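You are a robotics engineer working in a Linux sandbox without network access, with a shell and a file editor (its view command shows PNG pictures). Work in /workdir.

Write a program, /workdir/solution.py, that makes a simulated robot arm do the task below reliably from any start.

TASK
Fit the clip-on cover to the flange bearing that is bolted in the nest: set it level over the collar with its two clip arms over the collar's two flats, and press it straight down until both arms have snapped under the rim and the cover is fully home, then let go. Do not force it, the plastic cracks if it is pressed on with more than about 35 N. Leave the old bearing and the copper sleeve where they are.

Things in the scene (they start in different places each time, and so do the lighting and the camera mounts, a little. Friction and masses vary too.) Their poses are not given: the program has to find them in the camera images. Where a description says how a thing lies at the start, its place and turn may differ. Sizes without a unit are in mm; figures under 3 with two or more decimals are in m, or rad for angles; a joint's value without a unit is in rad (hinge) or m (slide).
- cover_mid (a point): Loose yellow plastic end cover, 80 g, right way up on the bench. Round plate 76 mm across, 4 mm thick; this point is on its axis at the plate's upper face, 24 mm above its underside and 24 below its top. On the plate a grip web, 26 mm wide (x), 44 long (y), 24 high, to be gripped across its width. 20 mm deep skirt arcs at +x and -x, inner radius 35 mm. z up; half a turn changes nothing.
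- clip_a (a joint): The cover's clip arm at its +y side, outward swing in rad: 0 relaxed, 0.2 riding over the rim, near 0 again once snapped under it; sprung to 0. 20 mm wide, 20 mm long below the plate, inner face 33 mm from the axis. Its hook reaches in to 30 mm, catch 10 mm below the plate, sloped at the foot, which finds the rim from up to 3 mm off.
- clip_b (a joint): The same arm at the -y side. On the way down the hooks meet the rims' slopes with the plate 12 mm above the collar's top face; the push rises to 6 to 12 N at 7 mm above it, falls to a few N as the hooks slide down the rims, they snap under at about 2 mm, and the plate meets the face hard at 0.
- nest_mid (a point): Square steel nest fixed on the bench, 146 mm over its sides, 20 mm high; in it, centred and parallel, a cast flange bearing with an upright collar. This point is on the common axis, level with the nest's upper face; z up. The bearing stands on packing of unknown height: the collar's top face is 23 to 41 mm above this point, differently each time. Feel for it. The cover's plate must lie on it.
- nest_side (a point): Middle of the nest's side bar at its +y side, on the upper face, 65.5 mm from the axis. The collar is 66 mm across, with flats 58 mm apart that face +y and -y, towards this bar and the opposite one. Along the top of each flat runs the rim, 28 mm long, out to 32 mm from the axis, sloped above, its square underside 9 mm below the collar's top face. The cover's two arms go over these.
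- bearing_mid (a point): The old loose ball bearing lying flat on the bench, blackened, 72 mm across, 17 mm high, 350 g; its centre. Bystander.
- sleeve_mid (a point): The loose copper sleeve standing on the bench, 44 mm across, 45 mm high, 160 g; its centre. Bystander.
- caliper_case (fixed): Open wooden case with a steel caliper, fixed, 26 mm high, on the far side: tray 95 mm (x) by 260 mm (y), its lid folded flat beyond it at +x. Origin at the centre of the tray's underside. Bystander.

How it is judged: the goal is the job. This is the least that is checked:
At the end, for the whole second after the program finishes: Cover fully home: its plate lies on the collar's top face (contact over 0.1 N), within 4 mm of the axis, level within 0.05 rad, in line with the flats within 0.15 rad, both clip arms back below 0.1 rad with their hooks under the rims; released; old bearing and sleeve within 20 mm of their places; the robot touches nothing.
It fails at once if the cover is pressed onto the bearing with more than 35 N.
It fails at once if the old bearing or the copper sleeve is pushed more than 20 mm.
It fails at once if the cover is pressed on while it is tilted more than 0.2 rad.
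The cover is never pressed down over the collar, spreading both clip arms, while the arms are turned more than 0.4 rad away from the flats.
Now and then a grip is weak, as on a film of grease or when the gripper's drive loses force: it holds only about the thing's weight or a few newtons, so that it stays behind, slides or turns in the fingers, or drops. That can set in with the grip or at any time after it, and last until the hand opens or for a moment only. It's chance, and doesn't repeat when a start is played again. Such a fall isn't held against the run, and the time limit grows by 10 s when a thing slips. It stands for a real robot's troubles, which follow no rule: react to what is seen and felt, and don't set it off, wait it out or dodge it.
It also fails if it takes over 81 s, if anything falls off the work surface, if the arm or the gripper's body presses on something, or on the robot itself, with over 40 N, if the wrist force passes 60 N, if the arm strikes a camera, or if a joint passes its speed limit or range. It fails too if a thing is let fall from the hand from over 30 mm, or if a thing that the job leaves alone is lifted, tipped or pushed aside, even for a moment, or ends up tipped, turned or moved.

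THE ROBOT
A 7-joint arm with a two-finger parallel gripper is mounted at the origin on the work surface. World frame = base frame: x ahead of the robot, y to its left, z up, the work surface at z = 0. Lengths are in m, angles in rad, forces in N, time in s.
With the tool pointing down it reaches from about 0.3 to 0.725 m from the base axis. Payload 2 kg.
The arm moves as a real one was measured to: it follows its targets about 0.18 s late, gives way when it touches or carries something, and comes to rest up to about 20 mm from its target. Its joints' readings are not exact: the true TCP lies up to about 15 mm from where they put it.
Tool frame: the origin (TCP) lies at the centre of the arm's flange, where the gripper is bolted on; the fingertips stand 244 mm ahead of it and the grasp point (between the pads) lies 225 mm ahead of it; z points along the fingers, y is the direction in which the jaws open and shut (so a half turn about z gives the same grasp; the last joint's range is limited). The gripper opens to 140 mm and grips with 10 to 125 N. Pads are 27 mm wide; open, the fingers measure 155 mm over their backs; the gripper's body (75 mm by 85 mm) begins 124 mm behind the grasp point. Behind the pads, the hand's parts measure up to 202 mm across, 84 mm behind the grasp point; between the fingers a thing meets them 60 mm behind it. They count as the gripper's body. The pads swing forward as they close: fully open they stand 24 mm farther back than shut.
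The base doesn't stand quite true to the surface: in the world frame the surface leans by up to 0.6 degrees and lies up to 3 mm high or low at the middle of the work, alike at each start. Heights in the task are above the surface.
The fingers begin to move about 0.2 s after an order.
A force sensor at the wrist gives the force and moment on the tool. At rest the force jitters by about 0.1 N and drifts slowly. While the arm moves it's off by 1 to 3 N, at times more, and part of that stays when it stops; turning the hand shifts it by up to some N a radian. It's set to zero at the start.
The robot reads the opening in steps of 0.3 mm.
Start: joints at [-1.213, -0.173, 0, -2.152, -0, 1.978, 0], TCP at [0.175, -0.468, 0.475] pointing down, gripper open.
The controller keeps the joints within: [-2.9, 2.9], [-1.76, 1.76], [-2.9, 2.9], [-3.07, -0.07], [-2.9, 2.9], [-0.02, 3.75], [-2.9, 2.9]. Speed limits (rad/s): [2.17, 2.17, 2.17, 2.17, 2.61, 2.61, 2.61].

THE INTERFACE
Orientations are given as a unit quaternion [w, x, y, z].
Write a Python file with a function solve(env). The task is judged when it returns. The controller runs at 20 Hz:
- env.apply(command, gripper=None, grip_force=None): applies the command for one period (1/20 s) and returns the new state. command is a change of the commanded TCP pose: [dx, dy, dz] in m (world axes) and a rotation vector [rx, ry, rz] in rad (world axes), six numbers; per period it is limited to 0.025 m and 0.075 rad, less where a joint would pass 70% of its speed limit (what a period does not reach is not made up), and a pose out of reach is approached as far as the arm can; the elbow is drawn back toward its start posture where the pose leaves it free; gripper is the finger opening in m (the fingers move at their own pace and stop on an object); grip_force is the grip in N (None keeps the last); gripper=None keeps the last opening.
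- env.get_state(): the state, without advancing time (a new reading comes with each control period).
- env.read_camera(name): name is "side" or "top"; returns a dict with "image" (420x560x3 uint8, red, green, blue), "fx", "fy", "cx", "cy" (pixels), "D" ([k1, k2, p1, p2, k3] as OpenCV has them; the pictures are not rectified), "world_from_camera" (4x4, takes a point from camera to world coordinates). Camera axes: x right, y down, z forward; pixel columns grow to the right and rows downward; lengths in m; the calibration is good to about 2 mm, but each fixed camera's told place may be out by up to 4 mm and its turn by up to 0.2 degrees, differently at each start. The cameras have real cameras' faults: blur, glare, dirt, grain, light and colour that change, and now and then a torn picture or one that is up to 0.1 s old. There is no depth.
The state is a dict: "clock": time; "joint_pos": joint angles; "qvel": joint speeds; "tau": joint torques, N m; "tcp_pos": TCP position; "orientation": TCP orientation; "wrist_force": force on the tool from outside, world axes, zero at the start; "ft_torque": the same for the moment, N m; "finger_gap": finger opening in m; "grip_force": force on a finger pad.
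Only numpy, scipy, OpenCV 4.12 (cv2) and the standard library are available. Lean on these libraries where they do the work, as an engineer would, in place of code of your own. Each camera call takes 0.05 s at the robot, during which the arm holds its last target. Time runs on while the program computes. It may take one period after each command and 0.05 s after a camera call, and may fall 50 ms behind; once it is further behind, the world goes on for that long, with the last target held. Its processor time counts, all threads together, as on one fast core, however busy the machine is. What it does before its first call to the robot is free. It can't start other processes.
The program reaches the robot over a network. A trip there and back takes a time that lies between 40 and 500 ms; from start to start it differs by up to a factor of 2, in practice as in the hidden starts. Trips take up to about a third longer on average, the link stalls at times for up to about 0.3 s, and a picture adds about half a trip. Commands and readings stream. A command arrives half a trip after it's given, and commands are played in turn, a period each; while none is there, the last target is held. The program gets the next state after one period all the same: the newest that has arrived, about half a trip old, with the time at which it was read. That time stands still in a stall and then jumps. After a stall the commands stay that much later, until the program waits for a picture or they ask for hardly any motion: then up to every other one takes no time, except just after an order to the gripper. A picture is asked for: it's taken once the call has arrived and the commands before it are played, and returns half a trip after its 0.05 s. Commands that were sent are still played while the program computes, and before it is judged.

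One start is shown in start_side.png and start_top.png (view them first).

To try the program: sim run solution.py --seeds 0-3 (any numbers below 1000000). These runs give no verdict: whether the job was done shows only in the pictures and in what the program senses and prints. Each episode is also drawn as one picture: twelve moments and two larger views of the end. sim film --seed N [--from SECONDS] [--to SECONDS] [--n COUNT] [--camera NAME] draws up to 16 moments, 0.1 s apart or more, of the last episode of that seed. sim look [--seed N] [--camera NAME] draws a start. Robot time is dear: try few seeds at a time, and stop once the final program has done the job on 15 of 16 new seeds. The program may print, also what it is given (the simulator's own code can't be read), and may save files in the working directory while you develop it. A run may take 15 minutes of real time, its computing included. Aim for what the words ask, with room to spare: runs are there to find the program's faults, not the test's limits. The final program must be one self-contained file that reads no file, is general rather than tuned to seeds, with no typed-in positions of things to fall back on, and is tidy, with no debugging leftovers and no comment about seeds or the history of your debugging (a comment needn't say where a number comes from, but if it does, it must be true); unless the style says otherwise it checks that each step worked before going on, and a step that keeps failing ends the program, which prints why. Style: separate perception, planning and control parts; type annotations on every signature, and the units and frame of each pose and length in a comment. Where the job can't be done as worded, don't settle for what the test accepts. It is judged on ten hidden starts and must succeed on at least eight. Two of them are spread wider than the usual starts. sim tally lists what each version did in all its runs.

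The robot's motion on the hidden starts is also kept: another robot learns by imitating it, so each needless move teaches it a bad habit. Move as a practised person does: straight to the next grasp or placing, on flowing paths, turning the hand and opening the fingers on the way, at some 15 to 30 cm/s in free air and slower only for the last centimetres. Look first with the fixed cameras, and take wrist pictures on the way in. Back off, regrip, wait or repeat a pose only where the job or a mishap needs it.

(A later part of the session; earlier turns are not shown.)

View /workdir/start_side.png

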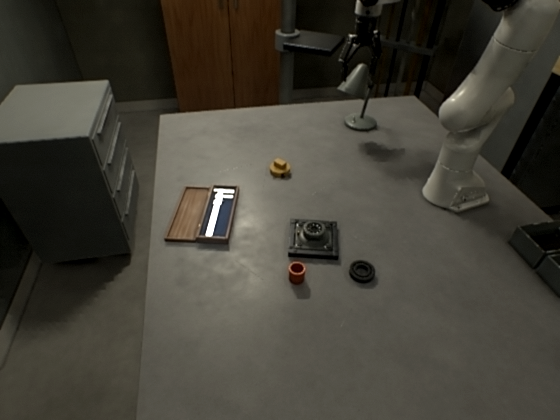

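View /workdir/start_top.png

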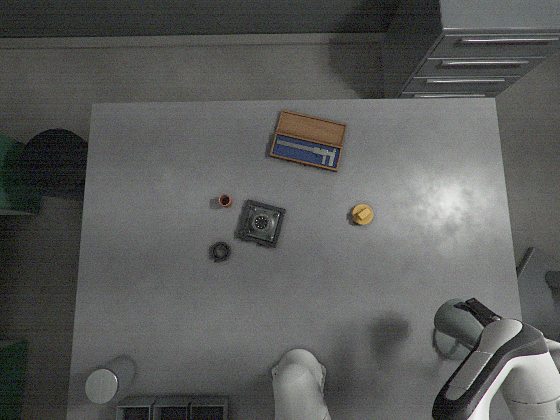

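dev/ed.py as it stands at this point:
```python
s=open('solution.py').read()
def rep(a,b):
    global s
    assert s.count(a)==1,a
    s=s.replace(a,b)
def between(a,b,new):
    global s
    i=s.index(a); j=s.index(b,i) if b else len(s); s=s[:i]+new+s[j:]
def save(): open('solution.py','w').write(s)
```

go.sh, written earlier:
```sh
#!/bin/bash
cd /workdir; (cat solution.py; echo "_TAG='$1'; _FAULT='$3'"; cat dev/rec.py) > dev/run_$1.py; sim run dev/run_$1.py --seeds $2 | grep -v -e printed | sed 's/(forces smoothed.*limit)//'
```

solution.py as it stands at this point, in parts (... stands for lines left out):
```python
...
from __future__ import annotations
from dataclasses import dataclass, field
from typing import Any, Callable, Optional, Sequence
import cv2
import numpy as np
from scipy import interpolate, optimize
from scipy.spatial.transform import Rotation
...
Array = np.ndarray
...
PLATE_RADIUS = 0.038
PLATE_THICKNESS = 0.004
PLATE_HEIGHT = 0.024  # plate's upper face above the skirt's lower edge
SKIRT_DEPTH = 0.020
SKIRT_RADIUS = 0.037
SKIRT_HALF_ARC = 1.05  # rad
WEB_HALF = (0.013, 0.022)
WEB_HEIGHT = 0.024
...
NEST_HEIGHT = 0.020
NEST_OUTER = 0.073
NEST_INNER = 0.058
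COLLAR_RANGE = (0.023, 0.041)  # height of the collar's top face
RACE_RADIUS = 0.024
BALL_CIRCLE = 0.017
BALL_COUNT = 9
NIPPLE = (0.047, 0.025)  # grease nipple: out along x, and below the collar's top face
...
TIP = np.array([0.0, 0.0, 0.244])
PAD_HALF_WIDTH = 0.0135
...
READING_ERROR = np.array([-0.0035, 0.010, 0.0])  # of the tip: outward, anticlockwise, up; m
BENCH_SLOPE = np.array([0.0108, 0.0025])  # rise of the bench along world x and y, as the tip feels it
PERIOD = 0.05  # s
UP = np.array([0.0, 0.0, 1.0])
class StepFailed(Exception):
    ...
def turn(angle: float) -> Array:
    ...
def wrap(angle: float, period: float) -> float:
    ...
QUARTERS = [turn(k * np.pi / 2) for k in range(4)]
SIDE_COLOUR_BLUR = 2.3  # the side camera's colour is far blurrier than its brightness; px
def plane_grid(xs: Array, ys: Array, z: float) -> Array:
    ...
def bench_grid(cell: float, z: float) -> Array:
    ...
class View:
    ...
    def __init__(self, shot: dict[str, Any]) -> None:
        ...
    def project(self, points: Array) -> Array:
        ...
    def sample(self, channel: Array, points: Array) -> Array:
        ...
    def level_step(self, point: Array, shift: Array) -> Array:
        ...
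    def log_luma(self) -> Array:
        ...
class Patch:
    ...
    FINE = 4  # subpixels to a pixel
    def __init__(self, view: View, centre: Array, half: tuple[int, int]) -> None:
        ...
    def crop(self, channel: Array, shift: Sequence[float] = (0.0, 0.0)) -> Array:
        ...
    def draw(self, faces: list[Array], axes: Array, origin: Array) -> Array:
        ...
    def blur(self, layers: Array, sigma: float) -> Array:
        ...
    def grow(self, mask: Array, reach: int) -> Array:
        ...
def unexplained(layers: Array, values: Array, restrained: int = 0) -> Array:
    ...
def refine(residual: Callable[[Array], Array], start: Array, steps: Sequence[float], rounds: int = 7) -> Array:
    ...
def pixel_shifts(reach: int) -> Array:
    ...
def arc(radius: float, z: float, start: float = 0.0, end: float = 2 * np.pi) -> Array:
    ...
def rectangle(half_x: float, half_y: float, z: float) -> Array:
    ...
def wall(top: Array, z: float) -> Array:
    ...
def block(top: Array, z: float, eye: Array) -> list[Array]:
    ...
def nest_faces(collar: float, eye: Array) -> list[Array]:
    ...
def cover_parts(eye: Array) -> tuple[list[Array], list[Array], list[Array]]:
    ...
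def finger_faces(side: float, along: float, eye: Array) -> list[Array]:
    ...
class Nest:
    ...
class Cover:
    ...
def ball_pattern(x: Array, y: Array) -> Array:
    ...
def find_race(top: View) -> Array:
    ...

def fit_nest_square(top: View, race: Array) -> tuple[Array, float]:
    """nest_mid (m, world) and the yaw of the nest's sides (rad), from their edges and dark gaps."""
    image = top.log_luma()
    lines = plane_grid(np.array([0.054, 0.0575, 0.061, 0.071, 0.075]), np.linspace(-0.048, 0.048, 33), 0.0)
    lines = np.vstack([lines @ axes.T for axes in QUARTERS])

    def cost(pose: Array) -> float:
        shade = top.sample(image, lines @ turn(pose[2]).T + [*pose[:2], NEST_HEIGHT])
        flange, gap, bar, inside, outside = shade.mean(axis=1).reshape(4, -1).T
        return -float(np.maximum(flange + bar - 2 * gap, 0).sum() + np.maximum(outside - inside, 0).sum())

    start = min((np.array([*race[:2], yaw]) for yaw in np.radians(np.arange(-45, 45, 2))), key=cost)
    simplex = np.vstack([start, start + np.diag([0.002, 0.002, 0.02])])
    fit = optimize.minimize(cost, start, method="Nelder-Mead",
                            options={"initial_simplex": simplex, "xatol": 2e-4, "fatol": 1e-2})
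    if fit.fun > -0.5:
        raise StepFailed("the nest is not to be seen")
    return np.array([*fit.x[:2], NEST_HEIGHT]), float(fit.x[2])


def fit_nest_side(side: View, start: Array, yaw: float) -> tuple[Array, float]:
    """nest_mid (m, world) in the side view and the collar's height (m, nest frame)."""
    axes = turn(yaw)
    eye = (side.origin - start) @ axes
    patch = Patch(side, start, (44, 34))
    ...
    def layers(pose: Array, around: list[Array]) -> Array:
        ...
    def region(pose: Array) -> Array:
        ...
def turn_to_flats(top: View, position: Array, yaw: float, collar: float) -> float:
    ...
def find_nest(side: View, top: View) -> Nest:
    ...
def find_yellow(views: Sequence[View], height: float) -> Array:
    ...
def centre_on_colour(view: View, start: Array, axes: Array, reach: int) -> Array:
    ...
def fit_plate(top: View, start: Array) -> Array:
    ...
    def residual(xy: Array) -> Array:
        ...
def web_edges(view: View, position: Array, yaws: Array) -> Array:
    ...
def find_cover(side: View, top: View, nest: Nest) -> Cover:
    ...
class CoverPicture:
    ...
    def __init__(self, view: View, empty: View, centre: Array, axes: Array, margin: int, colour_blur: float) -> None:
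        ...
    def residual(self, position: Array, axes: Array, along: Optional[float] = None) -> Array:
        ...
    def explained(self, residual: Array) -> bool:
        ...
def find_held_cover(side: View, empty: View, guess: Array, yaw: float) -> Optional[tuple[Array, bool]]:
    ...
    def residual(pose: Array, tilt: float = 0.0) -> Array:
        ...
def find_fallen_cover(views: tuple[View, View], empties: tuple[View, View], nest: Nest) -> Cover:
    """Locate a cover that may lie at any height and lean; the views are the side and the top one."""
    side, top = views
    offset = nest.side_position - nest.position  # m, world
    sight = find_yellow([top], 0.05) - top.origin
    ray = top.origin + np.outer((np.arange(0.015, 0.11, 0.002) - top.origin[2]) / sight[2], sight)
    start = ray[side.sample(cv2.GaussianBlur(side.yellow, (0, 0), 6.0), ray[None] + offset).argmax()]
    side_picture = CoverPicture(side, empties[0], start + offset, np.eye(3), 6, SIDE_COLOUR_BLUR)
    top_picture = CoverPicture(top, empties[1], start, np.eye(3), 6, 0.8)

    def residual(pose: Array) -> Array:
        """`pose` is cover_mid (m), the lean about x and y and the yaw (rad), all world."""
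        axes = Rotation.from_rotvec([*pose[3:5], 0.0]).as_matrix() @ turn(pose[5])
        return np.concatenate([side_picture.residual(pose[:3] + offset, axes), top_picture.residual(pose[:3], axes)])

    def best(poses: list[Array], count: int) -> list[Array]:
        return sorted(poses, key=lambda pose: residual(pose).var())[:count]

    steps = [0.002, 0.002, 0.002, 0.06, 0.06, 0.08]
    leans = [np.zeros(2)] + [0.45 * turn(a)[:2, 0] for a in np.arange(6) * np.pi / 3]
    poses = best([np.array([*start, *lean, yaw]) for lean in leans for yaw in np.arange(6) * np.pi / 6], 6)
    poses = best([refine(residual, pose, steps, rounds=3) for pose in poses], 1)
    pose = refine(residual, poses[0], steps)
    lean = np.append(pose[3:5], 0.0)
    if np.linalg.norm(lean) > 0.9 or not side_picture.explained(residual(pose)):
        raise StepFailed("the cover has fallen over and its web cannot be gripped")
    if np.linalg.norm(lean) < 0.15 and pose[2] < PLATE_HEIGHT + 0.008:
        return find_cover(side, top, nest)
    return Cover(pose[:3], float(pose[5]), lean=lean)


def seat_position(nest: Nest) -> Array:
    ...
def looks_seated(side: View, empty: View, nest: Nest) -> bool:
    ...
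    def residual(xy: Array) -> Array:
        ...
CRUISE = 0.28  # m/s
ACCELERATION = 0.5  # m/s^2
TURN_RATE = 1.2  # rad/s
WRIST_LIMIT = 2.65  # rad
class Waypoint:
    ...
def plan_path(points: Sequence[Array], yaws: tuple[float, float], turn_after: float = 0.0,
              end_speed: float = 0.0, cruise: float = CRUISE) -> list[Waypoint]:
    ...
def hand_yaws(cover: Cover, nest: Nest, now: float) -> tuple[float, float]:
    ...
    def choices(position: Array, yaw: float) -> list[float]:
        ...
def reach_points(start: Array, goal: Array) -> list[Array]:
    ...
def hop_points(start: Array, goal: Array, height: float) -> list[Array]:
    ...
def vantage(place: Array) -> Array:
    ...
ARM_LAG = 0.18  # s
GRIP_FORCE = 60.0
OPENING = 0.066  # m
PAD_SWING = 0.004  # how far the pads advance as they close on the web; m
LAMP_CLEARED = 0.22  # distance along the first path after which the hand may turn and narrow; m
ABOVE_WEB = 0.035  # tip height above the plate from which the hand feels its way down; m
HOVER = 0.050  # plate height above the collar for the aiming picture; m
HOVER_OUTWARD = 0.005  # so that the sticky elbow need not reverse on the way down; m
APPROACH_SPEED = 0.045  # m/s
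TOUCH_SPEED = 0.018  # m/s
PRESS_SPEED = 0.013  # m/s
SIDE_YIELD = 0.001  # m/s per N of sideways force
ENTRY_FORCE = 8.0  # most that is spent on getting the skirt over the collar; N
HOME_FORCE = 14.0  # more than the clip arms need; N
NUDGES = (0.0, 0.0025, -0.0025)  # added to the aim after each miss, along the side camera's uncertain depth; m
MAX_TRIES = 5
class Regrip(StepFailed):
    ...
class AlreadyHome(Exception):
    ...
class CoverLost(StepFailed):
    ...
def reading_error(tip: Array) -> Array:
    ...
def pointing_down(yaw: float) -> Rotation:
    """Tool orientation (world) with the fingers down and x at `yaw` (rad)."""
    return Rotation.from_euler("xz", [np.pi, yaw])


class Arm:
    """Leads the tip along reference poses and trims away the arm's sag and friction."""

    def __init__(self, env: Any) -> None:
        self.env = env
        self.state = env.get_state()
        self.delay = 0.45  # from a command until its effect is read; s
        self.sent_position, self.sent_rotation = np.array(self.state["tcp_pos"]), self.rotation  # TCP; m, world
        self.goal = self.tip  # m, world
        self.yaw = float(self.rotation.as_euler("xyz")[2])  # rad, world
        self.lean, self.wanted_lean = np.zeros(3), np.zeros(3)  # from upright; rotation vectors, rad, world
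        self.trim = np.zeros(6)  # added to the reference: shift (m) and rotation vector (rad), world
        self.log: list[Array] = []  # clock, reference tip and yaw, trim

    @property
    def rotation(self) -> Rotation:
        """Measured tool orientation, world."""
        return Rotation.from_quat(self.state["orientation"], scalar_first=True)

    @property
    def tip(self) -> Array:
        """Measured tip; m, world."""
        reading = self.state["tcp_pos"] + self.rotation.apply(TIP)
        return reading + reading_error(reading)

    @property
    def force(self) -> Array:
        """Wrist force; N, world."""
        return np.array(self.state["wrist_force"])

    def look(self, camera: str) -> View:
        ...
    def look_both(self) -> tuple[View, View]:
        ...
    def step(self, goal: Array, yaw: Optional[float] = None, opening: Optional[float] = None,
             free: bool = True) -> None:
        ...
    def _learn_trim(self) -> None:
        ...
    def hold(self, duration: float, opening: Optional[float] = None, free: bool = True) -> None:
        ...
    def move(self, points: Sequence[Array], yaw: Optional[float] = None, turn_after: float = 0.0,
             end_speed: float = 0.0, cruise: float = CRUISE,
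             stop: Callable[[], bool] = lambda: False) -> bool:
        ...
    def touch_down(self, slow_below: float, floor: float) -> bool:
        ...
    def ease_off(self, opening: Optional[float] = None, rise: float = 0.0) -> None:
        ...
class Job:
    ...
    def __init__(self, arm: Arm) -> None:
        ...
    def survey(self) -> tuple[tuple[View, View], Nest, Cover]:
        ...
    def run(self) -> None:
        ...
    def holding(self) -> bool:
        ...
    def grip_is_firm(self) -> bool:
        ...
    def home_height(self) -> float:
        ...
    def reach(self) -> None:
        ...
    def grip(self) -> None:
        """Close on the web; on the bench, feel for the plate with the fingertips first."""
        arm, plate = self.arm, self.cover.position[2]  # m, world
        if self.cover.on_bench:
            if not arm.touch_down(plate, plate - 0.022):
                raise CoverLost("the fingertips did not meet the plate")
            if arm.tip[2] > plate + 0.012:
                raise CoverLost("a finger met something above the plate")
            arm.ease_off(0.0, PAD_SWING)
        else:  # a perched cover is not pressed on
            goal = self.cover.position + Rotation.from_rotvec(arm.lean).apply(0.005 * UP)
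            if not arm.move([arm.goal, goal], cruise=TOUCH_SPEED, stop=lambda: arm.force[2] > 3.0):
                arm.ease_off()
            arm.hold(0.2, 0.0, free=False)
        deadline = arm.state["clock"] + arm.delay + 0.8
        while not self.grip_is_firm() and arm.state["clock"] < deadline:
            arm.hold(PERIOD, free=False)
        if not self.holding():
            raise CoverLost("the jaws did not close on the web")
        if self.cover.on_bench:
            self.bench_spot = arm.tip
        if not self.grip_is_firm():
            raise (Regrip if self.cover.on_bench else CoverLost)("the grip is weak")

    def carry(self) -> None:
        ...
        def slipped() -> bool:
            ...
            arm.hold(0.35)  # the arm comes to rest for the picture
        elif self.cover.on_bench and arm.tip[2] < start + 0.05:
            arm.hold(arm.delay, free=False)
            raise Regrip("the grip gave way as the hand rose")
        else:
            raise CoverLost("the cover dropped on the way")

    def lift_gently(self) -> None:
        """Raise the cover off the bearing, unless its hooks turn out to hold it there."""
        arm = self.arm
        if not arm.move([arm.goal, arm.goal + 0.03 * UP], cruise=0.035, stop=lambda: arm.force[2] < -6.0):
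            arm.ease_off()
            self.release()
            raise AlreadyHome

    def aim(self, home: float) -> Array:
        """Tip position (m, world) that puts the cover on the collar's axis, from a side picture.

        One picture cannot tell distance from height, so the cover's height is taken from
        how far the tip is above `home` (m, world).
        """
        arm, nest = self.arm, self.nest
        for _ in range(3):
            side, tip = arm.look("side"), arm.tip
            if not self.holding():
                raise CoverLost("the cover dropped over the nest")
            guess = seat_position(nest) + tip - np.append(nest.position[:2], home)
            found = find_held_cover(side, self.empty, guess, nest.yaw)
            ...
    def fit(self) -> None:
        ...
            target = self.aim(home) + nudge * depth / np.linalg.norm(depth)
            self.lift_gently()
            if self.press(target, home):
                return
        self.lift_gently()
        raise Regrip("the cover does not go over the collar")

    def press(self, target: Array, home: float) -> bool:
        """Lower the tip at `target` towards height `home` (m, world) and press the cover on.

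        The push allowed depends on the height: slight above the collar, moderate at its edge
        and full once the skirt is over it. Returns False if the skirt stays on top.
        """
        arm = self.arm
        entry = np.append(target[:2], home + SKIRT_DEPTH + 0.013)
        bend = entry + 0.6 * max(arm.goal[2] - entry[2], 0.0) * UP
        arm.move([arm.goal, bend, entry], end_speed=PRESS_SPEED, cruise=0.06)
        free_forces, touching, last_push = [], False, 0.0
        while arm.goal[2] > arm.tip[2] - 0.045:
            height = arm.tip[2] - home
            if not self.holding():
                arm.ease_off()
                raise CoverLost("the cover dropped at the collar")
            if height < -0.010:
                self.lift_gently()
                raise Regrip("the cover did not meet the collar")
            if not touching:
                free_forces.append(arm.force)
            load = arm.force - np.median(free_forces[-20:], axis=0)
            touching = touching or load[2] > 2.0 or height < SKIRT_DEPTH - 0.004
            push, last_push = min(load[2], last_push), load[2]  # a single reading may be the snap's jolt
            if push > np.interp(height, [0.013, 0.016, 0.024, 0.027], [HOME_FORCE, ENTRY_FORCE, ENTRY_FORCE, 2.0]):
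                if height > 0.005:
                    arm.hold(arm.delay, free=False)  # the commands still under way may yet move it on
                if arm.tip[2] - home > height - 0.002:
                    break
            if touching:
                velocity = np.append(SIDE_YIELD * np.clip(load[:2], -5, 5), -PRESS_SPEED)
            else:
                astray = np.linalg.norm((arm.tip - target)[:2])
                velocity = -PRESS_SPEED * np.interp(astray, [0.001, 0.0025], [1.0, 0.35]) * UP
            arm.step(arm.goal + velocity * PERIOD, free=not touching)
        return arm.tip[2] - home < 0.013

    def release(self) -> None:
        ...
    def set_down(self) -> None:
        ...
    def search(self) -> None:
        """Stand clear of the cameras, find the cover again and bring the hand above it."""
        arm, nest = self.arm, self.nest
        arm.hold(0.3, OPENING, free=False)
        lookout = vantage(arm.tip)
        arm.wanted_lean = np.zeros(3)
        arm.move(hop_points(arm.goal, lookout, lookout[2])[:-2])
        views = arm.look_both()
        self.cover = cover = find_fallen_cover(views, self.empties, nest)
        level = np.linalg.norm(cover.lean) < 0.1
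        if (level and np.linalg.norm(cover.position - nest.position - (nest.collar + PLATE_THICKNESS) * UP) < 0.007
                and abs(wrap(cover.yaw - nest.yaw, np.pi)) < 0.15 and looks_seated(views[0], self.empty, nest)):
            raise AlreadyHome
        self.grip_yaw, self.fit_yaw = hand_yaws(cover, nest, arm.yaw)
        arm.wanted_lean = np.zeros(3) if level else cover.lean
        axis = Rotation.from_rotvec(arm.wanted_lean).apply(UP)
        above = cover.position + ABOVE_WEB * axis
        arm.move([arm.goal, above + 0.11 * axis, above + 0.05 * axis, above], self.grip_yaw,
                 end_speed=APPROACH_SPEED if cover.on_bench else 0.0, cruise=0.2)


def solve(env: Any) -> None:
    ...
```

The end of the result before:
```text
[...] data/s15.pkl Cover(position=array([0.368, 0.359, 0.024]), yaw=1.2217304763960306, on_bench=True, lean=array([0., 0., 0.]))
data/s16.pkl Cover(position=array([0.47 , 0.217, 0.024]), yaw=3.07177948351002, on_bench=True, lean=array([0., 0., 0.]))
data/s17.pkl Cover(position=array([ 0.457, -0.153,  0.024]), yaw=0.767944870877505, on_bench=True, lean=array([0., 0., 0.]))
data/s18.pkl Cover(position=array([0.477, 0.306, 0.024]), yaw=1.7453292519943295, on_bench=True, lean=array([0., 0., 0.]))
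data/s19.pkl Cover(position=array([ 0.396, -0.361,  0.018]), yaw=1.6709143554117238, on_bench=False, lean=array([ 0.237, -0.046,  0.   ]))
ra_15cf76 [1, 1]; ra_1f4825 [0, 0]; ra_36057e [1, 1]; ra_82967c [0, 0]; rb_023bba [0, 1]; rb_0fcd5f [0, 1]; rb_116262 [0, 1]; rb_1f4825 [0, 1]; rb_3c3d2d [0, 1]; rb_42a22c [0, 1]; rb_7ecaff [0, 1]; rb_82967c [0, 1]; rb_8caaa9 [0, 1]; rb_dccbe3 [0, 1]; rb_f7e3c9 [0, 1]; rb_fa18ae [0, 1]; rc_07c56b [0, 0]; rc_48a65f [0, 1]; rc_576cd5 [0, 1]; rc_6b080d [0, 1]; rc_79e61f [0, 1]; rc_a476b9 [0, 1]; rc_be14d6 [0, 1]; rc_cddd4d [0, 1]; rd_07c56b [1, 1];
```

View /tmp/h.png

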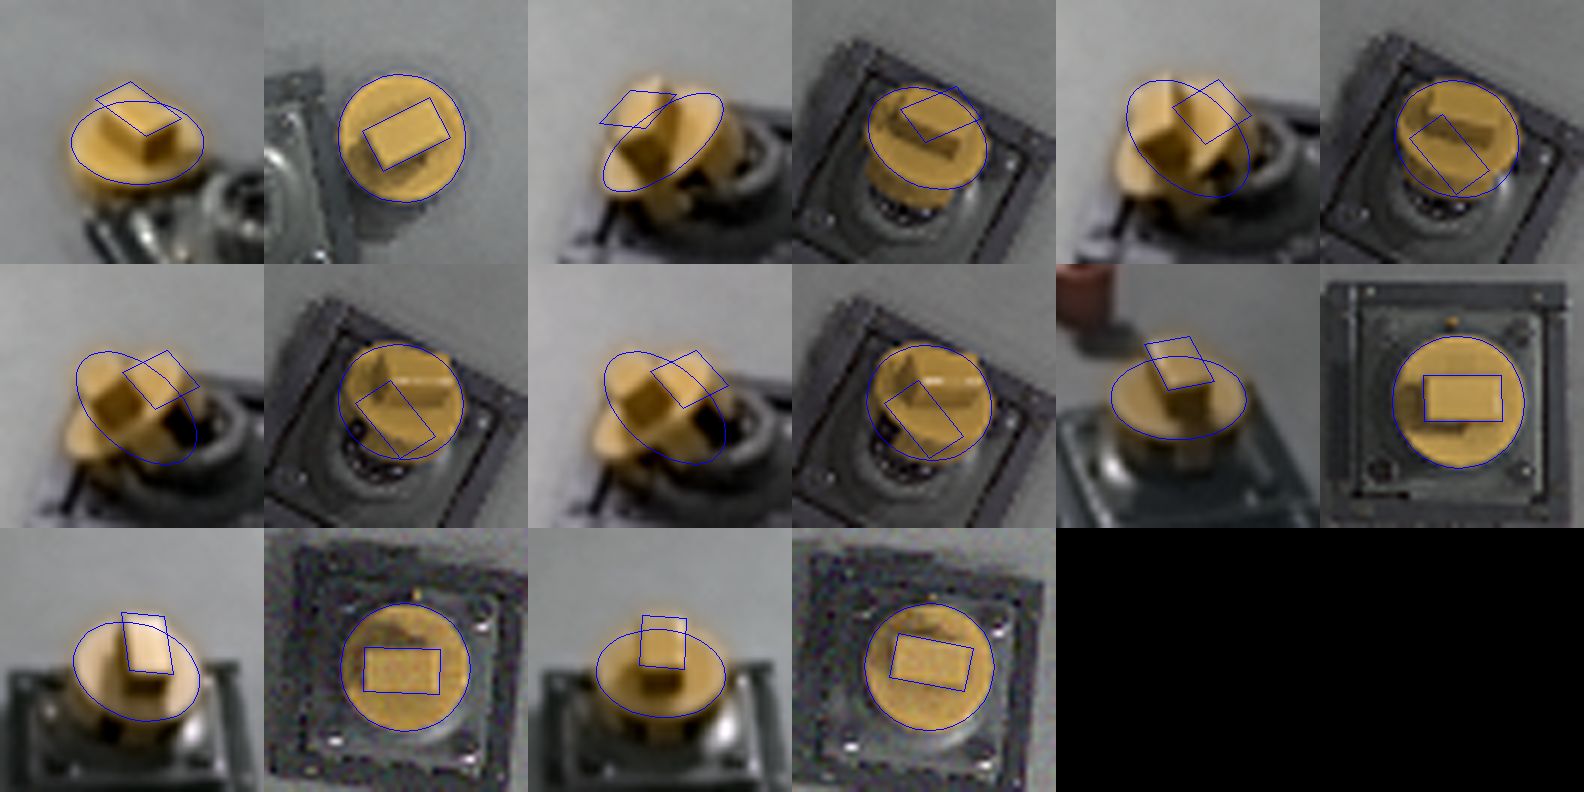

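```bash
cd /workdir; cat > dev/a8.py <<'E'
import sys; sys.path.insert(0,'.')
from solution import *
import solution as so, pickle,glob,time
np.set_printoptions(precision=3,suppress=True,linewidth=200)
L,I,N=pickle.load(open('data/rF1_79f735.pkl','rb')); E=View(I[0][1]),View(I[1][1]); nest=find_nest(*E)
rf=so.refine; R=[]
def r2(res,p,st,rounds=7): R[:]=[res,st]; o=rf(res,p,st,rounds); print('   ',p,'->',o,res(o).var().round(4)); return o
for k in [k for k in range(2,len(I)) if I[k][0]=='top'][:3]:
    so.refine=r2; c=find_fallen_cover((View(I[k-1][1]),View(I[k][1])),E,nest); res,st=R
    print('hand start')
    for y in (2.4,2.8): r2(res,np.array([.559,-.014,.051,.25,.55,y]),st)
E
OPENBLAS_NUM_THREADS=1 python3 dev/a8.py
```

```text
    [ 0.555 -0.012  0.057 -0.225 -0.39   1.047] -> [ 0.553 -0.012  0.054 -0.156 -0.352  1.144] 0.0537
    [ 0.555 -0.012  0.057  0.     0.     1.047] -> [ 0.554 -0.012  0.057  0.199  0.013  0.989] 0.0564
    [ 0.555 -0.012  0.057  0.225 -0.39   0.524] -> [ 0.553 -0.011  0.056  0.221 -0.237  0.49 ] 0.0564
    [ 0.555 -0.012  0.057  0.225  0.39   0.524] -> [ 0.558 -0.014  0.052  0.245  0.428  0.554] 0.052
    [ 0.555 -0.012  0.057 -0.225 -0.39   0.524] -> [ 0.552 -0.011  0.055 -0.206 -0.417  0.533] 0.0569
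    [ 0.555 -0.012  0.057  0.45   0.     1.047] -> [ 0.554 -0.013  0.055  0.3   -0.032  0.989] 0.0555
    [ 0.558 -0.014  0.052  0.245  0.428  0.554] -> [ 0.559 -0.014  0.051  0.293  0.502  0.557] 0.0498
hand start
    [ 0.559 -0.014  0.051  0.25   0.55   2.4  ] -> [ 0.56  -0.014  0.05   0.241  0.507  2.852] 0.0328
    [ 0.559 -0.014  0.051  0.25   0.55   2.8  ] -> [ 0.56  -0.014  0.05   0.239  0.509  2.854] 0.0327
    [ 0.555 -0.012  0.055 -0.225 -0.39   2.094] -> [ 0.554 -0.012  0.051 -0.247 -0.475  2.212] 0.0518
    [ 0.555 -0.012  0.055  0.225  0.39   1.047] -> [ 0.557 -0.013  0.052  0.208  0.321  1.095] 0.0555
    [ 0.555 -0.012  0.055  0.45   0.     1.047] -> [ 0.555 -0.013  0.056  0.316  0.013  1.099] 0.0551
    [ 0.555 -0.012  0.055 -0.225 -0.39   1.571] -> [ 0.554 -0.011  0.054 -0.198 -0.45   1.321] 0.055
    [ 0.555 -0.012  0.055 -0.225 -0.39   0.524] -> [ 0.553 -0.01   0.054 -0.187 -0.478  0.62 ] 0.0543
    [ 0.555 -0.012  0.055 -0.45   0.     0.524] -> [ 0.555 -0.012  0.051 -0.355 -0.14   0.498] 0.0584
    [ 0.554 -0.012  0.051 -0.247 -0.475  2.212] -> [ 0.554 -0.011  0.051 -0.228 -0.514  2.243] 0.0515
hand start
    [ 0.559 -0.014  0.051  0.25   0.55   2.4  ] -> [ 0.561 -0.013  0.05   0.162  0.534  2.927] 0.0344
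    [ 0.559 -0.014  0.051  0.25   0.55   2.8  ] -> [ 0.561 -0.013  0.051  0.161  0.541  2.95 ] 0.0339
    [ 0.555 -0.016  0.055 -0.225 -0.39   2.094] -> [ 0.554 -0.015  0.053 -0.176 -0.558  2.215] 0.0531
    [ 0.555 -0.016  0.055 -0.225 -0.39   1.571] -> [ 0.555 -0.015  0.056 -0.145 -0.325  1.404] 0.065
    [ 0.555 -0.016  0.055  0.225  0.39   0.524] -> [ 0.557 -0.016  0.053  0.154  0.346  0.76 ] 0.0599
    [ 0.555 -0.016  0.055  0.     0.     1.571] -> [ 0.554 -0.015  0.055 -0.    -0.006  1.349] 0.0652
    [ 0.555 -0.016  0.055  0.     0.     1.047] -> [ 0.556 -0.016  0.052  0.207  0.203  0.979] 0.0617
    [ 0.555 -0.016  0.055 -0.225 -0.39   2.618] -> [ 0.553 -0.015  0.054 -0.206 -0.365  2.589] 0.0652
    [ 0.554 -0.015  0.053 -0.176 -0.558  2.215] -> [ 0.554 -0.015  0.053 -0.163 -0.564  2.22 ] 0.053
hand start
    [ 0.559 -0.014  0.051  0.25   0.55   2.4  ] -> [ 0.561 -0.018  0.052  0.281  0.527  2.307] 0.0562
    [ 0.559 -0.014  0.051  0.25   0.55   2.8  ] -> [ 0.561 -0.018  0.052  0.306  0.543  3.165] 0.0397
```

```bash
cd /workdir; python3 - <<'E'
import sys,re; sys.path.insert(0,'dev')
from ed import *
rep('''    side_picture = CoverPicture(side, empties[0]''','''    from_nest = np.abs((start - nest.position) @ turn(nest.yaw))[:2].max()
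    if from_nest > NEST_OUTER + SKIRT_RADIUS and start[2] < PLATE_HEIGHT + 0.02:
        return find_cover(side, top, nest)
    side_picture = CoverPicture(side, empties[0]''')
between("    def best(poses","    lean = np.append(pose[3:5]",'''    def cost(pose: Array) -> float:
        return residual(pose).var()

    def best_yaw(pose: Array) -> Array:
        return min((np.append(pose[:5], pose[5] + k * np.pi / 7) for k in range(7)), key=cost)

    # The middle of the yellow patch lies some 10 mm under the plate, which shows when it leans.
    leans = [np.zeros(3)] + [size * turn(k * np.pi / 3 + size * 1.7)[:, 0] for size in (0.3, 0.6) for k in range(6)]
    starts = [start + 0.010 * (Rotation.from_rotvec(lean).apply(UP) - (1 + np.linalg.norm(lean)) * UP) for lean in leans]
    poses = sorted((best_yaw(np.array([*place, *lean[:2], 0.0])) for place, lean in zip(starts, leans)), key=cost)
    steps = [0.002, 0.002, 0.002, 0.06, 0.06, 0.08]
    pose = min((best_yaw(refine(residual, pose, steps, rounds=3)) for pose in poses[:3]), key=cost)
    pose = refine(residual, pose, steps)
''')
rep("[size * turn(k * np.pi / 3 + size * 1.7)[:, 0] for size in (0.3, 0.6) for k in range(6)]","[(0.3, 0.6)[k % 2] * turn(k * np.pi / 6)[:, 0] for k in range(12)]")
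save()
E
OPENBLAS_NUM_THREADS=1 python3 dev/a7.py all | cut -c1-170 | grep -v "^data/s.*on_bench=True"
```

View /tmp/h.png

```text
data/rF1_169896.pkl Cover(position=array([ 0.483, -0.105,  0.024]), yaw=0.4537856055185257, on_bench=True, lean=array([0., 0., 0.])) 0.061 False 0.4
data/rF1_79f735.pkl Cover(position=array([ 0.56 , -0.014,  0.05 ]), yaw=2.844678506412892, on_bench=False, lean=array([0.243, 0.511, 0.   ])) 0.052 False 3.1
data/rF1_79f735.pkl Cover(position=array([ 0.561, -0.013,  0.051]), yaw=2.9441573833441956, on_bench=False, lean=array([0.163, 0.54 , 0.   ])) 0.052 False 3.0
data/rF1_79f735.pkl Cover(position=array([ 0.556, -0.015,  0.052]), yaw=0.8122020114485915, on_bench=False, lean=array([0.099, 0.313, 0.   ])) 0.052 False 2.9
data/rF1_79f735.pkl Cover(position=array([ 0.56 , -0.018,  0.051]), yaw=0.05938179434672469, on_bench=False, lean=array([0.313, 0.53 , 0.   ])) 0.052 False 3.3
data/rF2_490d19.pkl Cover(position=array([ 0.458, -0.093,  0.073]), yaw=0.028131600973443895, on_bench=False, lean=array([-0.016,  0.025,  0.   ])) 0.064 False 3.0
data/rF2_f1c842.pkl Cover(position=array([ 0.571, -0.187,  0.071]), yaw=-0.06425119833883382, on_bench=False, lean=array([-0.253, -0.222,  0.   ])) 0.065 True 3.5
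data/rF2_f1c842.pkl Cover(position=array([ 0.575, -0.193,  0.066]), yaw=2.8648179499541033, on_bench=False, lean=array([-0.115, -0.088,  0.   ])) 0.065 True 3.1
ra_15cf76 [1, 1]; ra_1f4825 [0, 0]; ra_36057e [1, 1]; ra_82967c [0, 0]; rb_023bba [0, 1]; rb_0fcd5f [0, 1]; rb_116262 [0, 1]; rb_1f4825 [0, 1]; rb_3c3d2d [0, 1]; rb_42a22
```

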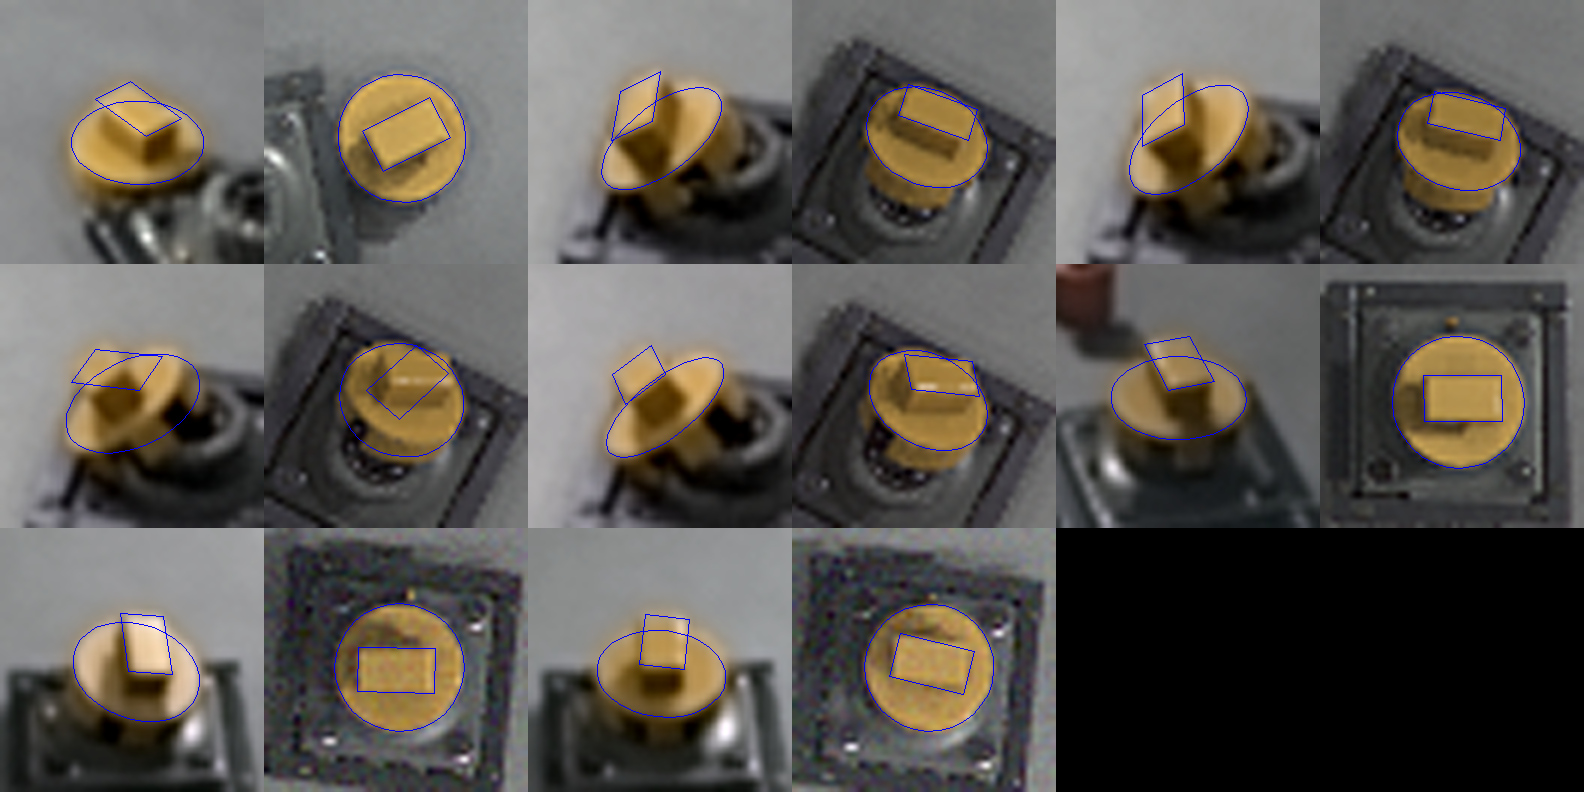

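```bash
cd /workdir; python3 - <<'E'
import sys,re; sys.path.insert(0,'dev')
from ed import *
between("    def lift_gently","    def aim",'''    def lift_gently(self) -> None:
        """Raise the cover off the bearing; if its hooks hold it there, finish the job instead."""
        arm = self.arm
        if arm.move([arm.goal, arm.goal + 0.03 * arm.axis], cruise=0.035, stop=lambda: arm.force[2] < -6.0):
            return
        arm.ease_off()
        if np.linalg.norm(arm.lean) > 0.18:
            raise CoverLost("the cover is caught askew")
        arm.wanted_lean = np.zeros(3)
        arm.hold(arm.delay + 0.3, free=False)
        if not self.push(arm.tip, self.home_height()):
            raise CoverLost("the cover is caught above the collar")
        self.release()
        raise AlreadyHome

''')
between("    def press(self","        free_forces, touching",'''    def press(self, target: Array, home: float) -> bool:
        """Glide to just above the collar at `target` (m, world), then `push` towards `home` (m, world)."""
        arm = self.arm
        entry = np.append(target[:2], home + SKIRT_DEPTH + 0.013)
        bend = entry + 0.6 * max(arm.goal[2] - entry[2], 0.0) * UP
        arm.move([arm.goal, bend, entry], end_speed=PRESS_SPEED, cruise=0.06)
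        return self.push(target, home)

    def push(self, target: Array, home: float) -> bool:
        """Lower the tip at `target` towards height `home` (m, world) until the cover stops hard.

        The force allowed depends on the height: slight above the collar, moderate at its edge
        and full once the skirt is over it. Returns False if the skirt stays on top.
        """
        arm = self.arm
''')
rep("            push, last_push = min(load[2], last_push), load[2]","            force, last_force = min(load[2], last_force), load[2]")
rep("touching, last_push = ","touching, last_force = ")
rep("            if push > np.interp","            if force > np.interp")
rep('''    @property
    def force(self)''','''    @property
    def axis(self) -> Array:
        """Direction from the fingertips back up the hand once it leans as wanted, world."""
        return Rotation.from_rotvec(self.wanted_lean).apply(UP)

    @property
    def force(self)''')
rep("Rotation.from_rotvec(arm.lean).apply(0.005 * UP)","0.005 * arm.axis")
rep('''        axis = Rotation.from_rotvec(arm.wanted_lean).apply(UP)
        above = cover.position + ABOVE_WEB * axis
        arm.move([arm.goal, above + 0.11 * axis, above + 0.05 * axis, above], self.grip_yaw,''','''        above = cover.position + ABOVE_WEB * arm.axis
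        arm.move([arm.goal, above + 0.11 * arm.axis, above + 0.05 * arm.axis, above], self.grip_yaw,''')
between("        level = np.linalg.norm(cover.lean)","            raise AlreadyHome\n        self.grip_yaw",'''        lean = np.linalg.norm(cover.lean)  # rad
        from_seat = cover.position - nest.position - (nest.collar + PLATE_THICKNESS) * UP  # m, world
        if lean < 0.05 and np.linalg.norm(from_seat) < 0.004 and abs(wrap(cover.yaw - nest.yaw, np.pi)) < 0.15:
''')
rep("np.zeros(3) if level else cover.lean","cover.lean if lean > 0.08 else np.zeros(3)")
save()
E
rm data/rF*; dev/go.sh F1 23,26 "np.linalg.norm((a.tip-j.bench_spot)[:2])>.07"; dev/go.sh F2 25,27 "len(s.I)>2"
```

```text
seed 23: ran (39.16 s, 1.02 s of it while the program computed)
  peaks : {'wrist_N': 18.0, 'joint_speed': 0.6}
      grip [ 0.571 -0.217  0.024] 1.61 True [0. 0. 0.] nest [ 0.529 -0.002] -0.46
      INJECT drop at [ 0.5696 -0.1443  0.1204]
    Looking again: the cover dropped on the way
      grip [ 0.561 -0.013  0.052] 2.67 False [0.17 0.6  0.  ] nest [ 0.529 -0.002] -0.46
    Gripping again: the cover was picked up askew
      grip [ 0.574 -0.22   0.024] 2.67 True [0. 0. 0.] nest [ 0.529 -0.002] -0.46
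      held (array([-0.5,  2.9]), False)
      press True [0.9 0.8] h -2.1 F [-7.5  0.7 14.5]
    The cover is home.
      rec 79f735
seed 26: ran (45.35 s, 0.09 s of it while the program computed)
  peaks : {'wrist_N': 10.02, 'joint_speed': 0.55}
      grip [ 0.431 -0.267  0.024] 2.13 True [0. 0. 0.] nest [ 0.441 -0.013] 0.25
      INJECT drop at [ 0.4438 -0.199   0.1253]
    Looking again: the cover dropped on the way
      grip [ 0.495 -0.202  0.024] 0.98 True [0. 0. 0.] nest [ 0.441 -0.013] 0.25
    Looking again: the jaws did not close on the web
      grip [ 0.512 -0.202  0.024] 0.77 True [0. 0. 0.] nest [ 0.441 -0.013] 0.25
    Looking again: the fingertips did not meet the plate
      grip [ 0.5   -0.211  0.024] 0.91 True [0. 0. 0.] nest [ 0.441 -0.013] 0.25
    Looking again: the jaws did not close on the web
      grip [ 0.51  -0.205  0.024] 0.98 True [0. 0. 0.] nest [ 0.441 -0.013] 0.25
    Looking again: the jaws did not close on the web
    Stopped: the cover is not fitted after 5 tries
      rec 005c8b
seed 23 drawn, picture: /workdir/pics/film_54_23.png
seed 26 drawn, picture: /workdir/pics/film_54_26.png
2 run
seed 25: ran (46.48 s, 1.08 s of it while the program computed)
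  peaks : {'wrist_N': 22.74, 'joint_speed': 0.5}
      grip [0.329 0.314 0.024] 2.09 True [0. 0. 0.] nest [ 0.576 -0.195] -0.15
      held (array([-2.1,  9.3]), False)
      INJECT drop at [ 0.5747 -0.1928  0.1057]
    Looking again: the cover dropped at the collar
      grip [ 0.575 -0.193  0.067] 2.85 False [-0.13 -0.11  0.  ] nest [ 0.576 -0.195] -0.15
    Gripping again: the cover was picked up askew
      grip [0.335 0.319 0.024] 2.85 True [0. 0. 0.] nest [ 0.576 -0.195] -0.15
      held (array([-2. ,  9.6]), False)
      press False [ 0.2 -0.5] h 18.5 F [-3.2  0.4 11.8]
    Aiming again: the cover met the collar's top face
      held (array([ 1.2, -1.3]), False)
      press True [0.2 4.1] h 0.7 F [-3.   1.9 14.1]
    The cover is home.
      rec f1c842
seed 27: ran (32.67 s, 1.32 s of it while the program computed)
  peaks : {'wrist_N': 20.5, 'joint_speed': 0.57}
      grip [ 0.538 -0.253  0.024] 1.19 True [0. 0. 0.] nest [ 0.608 -0.038] -0.22
      held (array([-1.8,  3.4]), False)
      INJECT drop at [ 0.604  -0.0403  0.0902]
    Looking again: the cover dropped at the collar
      grip [ 0.607 -0.039  0.056] -0.1 False [ 0.03 -0.02  0.  ] nest [ 0.608 -0.038] -0.22
      held (array([10. ,  7.5]), False)
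      press True [1.2 5.8] h 3.8 F [-4.7  1.2 14.3]
    The cover is home.
      rec 739972
seed 25 drawn, picture: /workdir/pics/film_56_25.png
seed 27 drawn, picture: /workdir/pics/film_56_27.png
2 run
```

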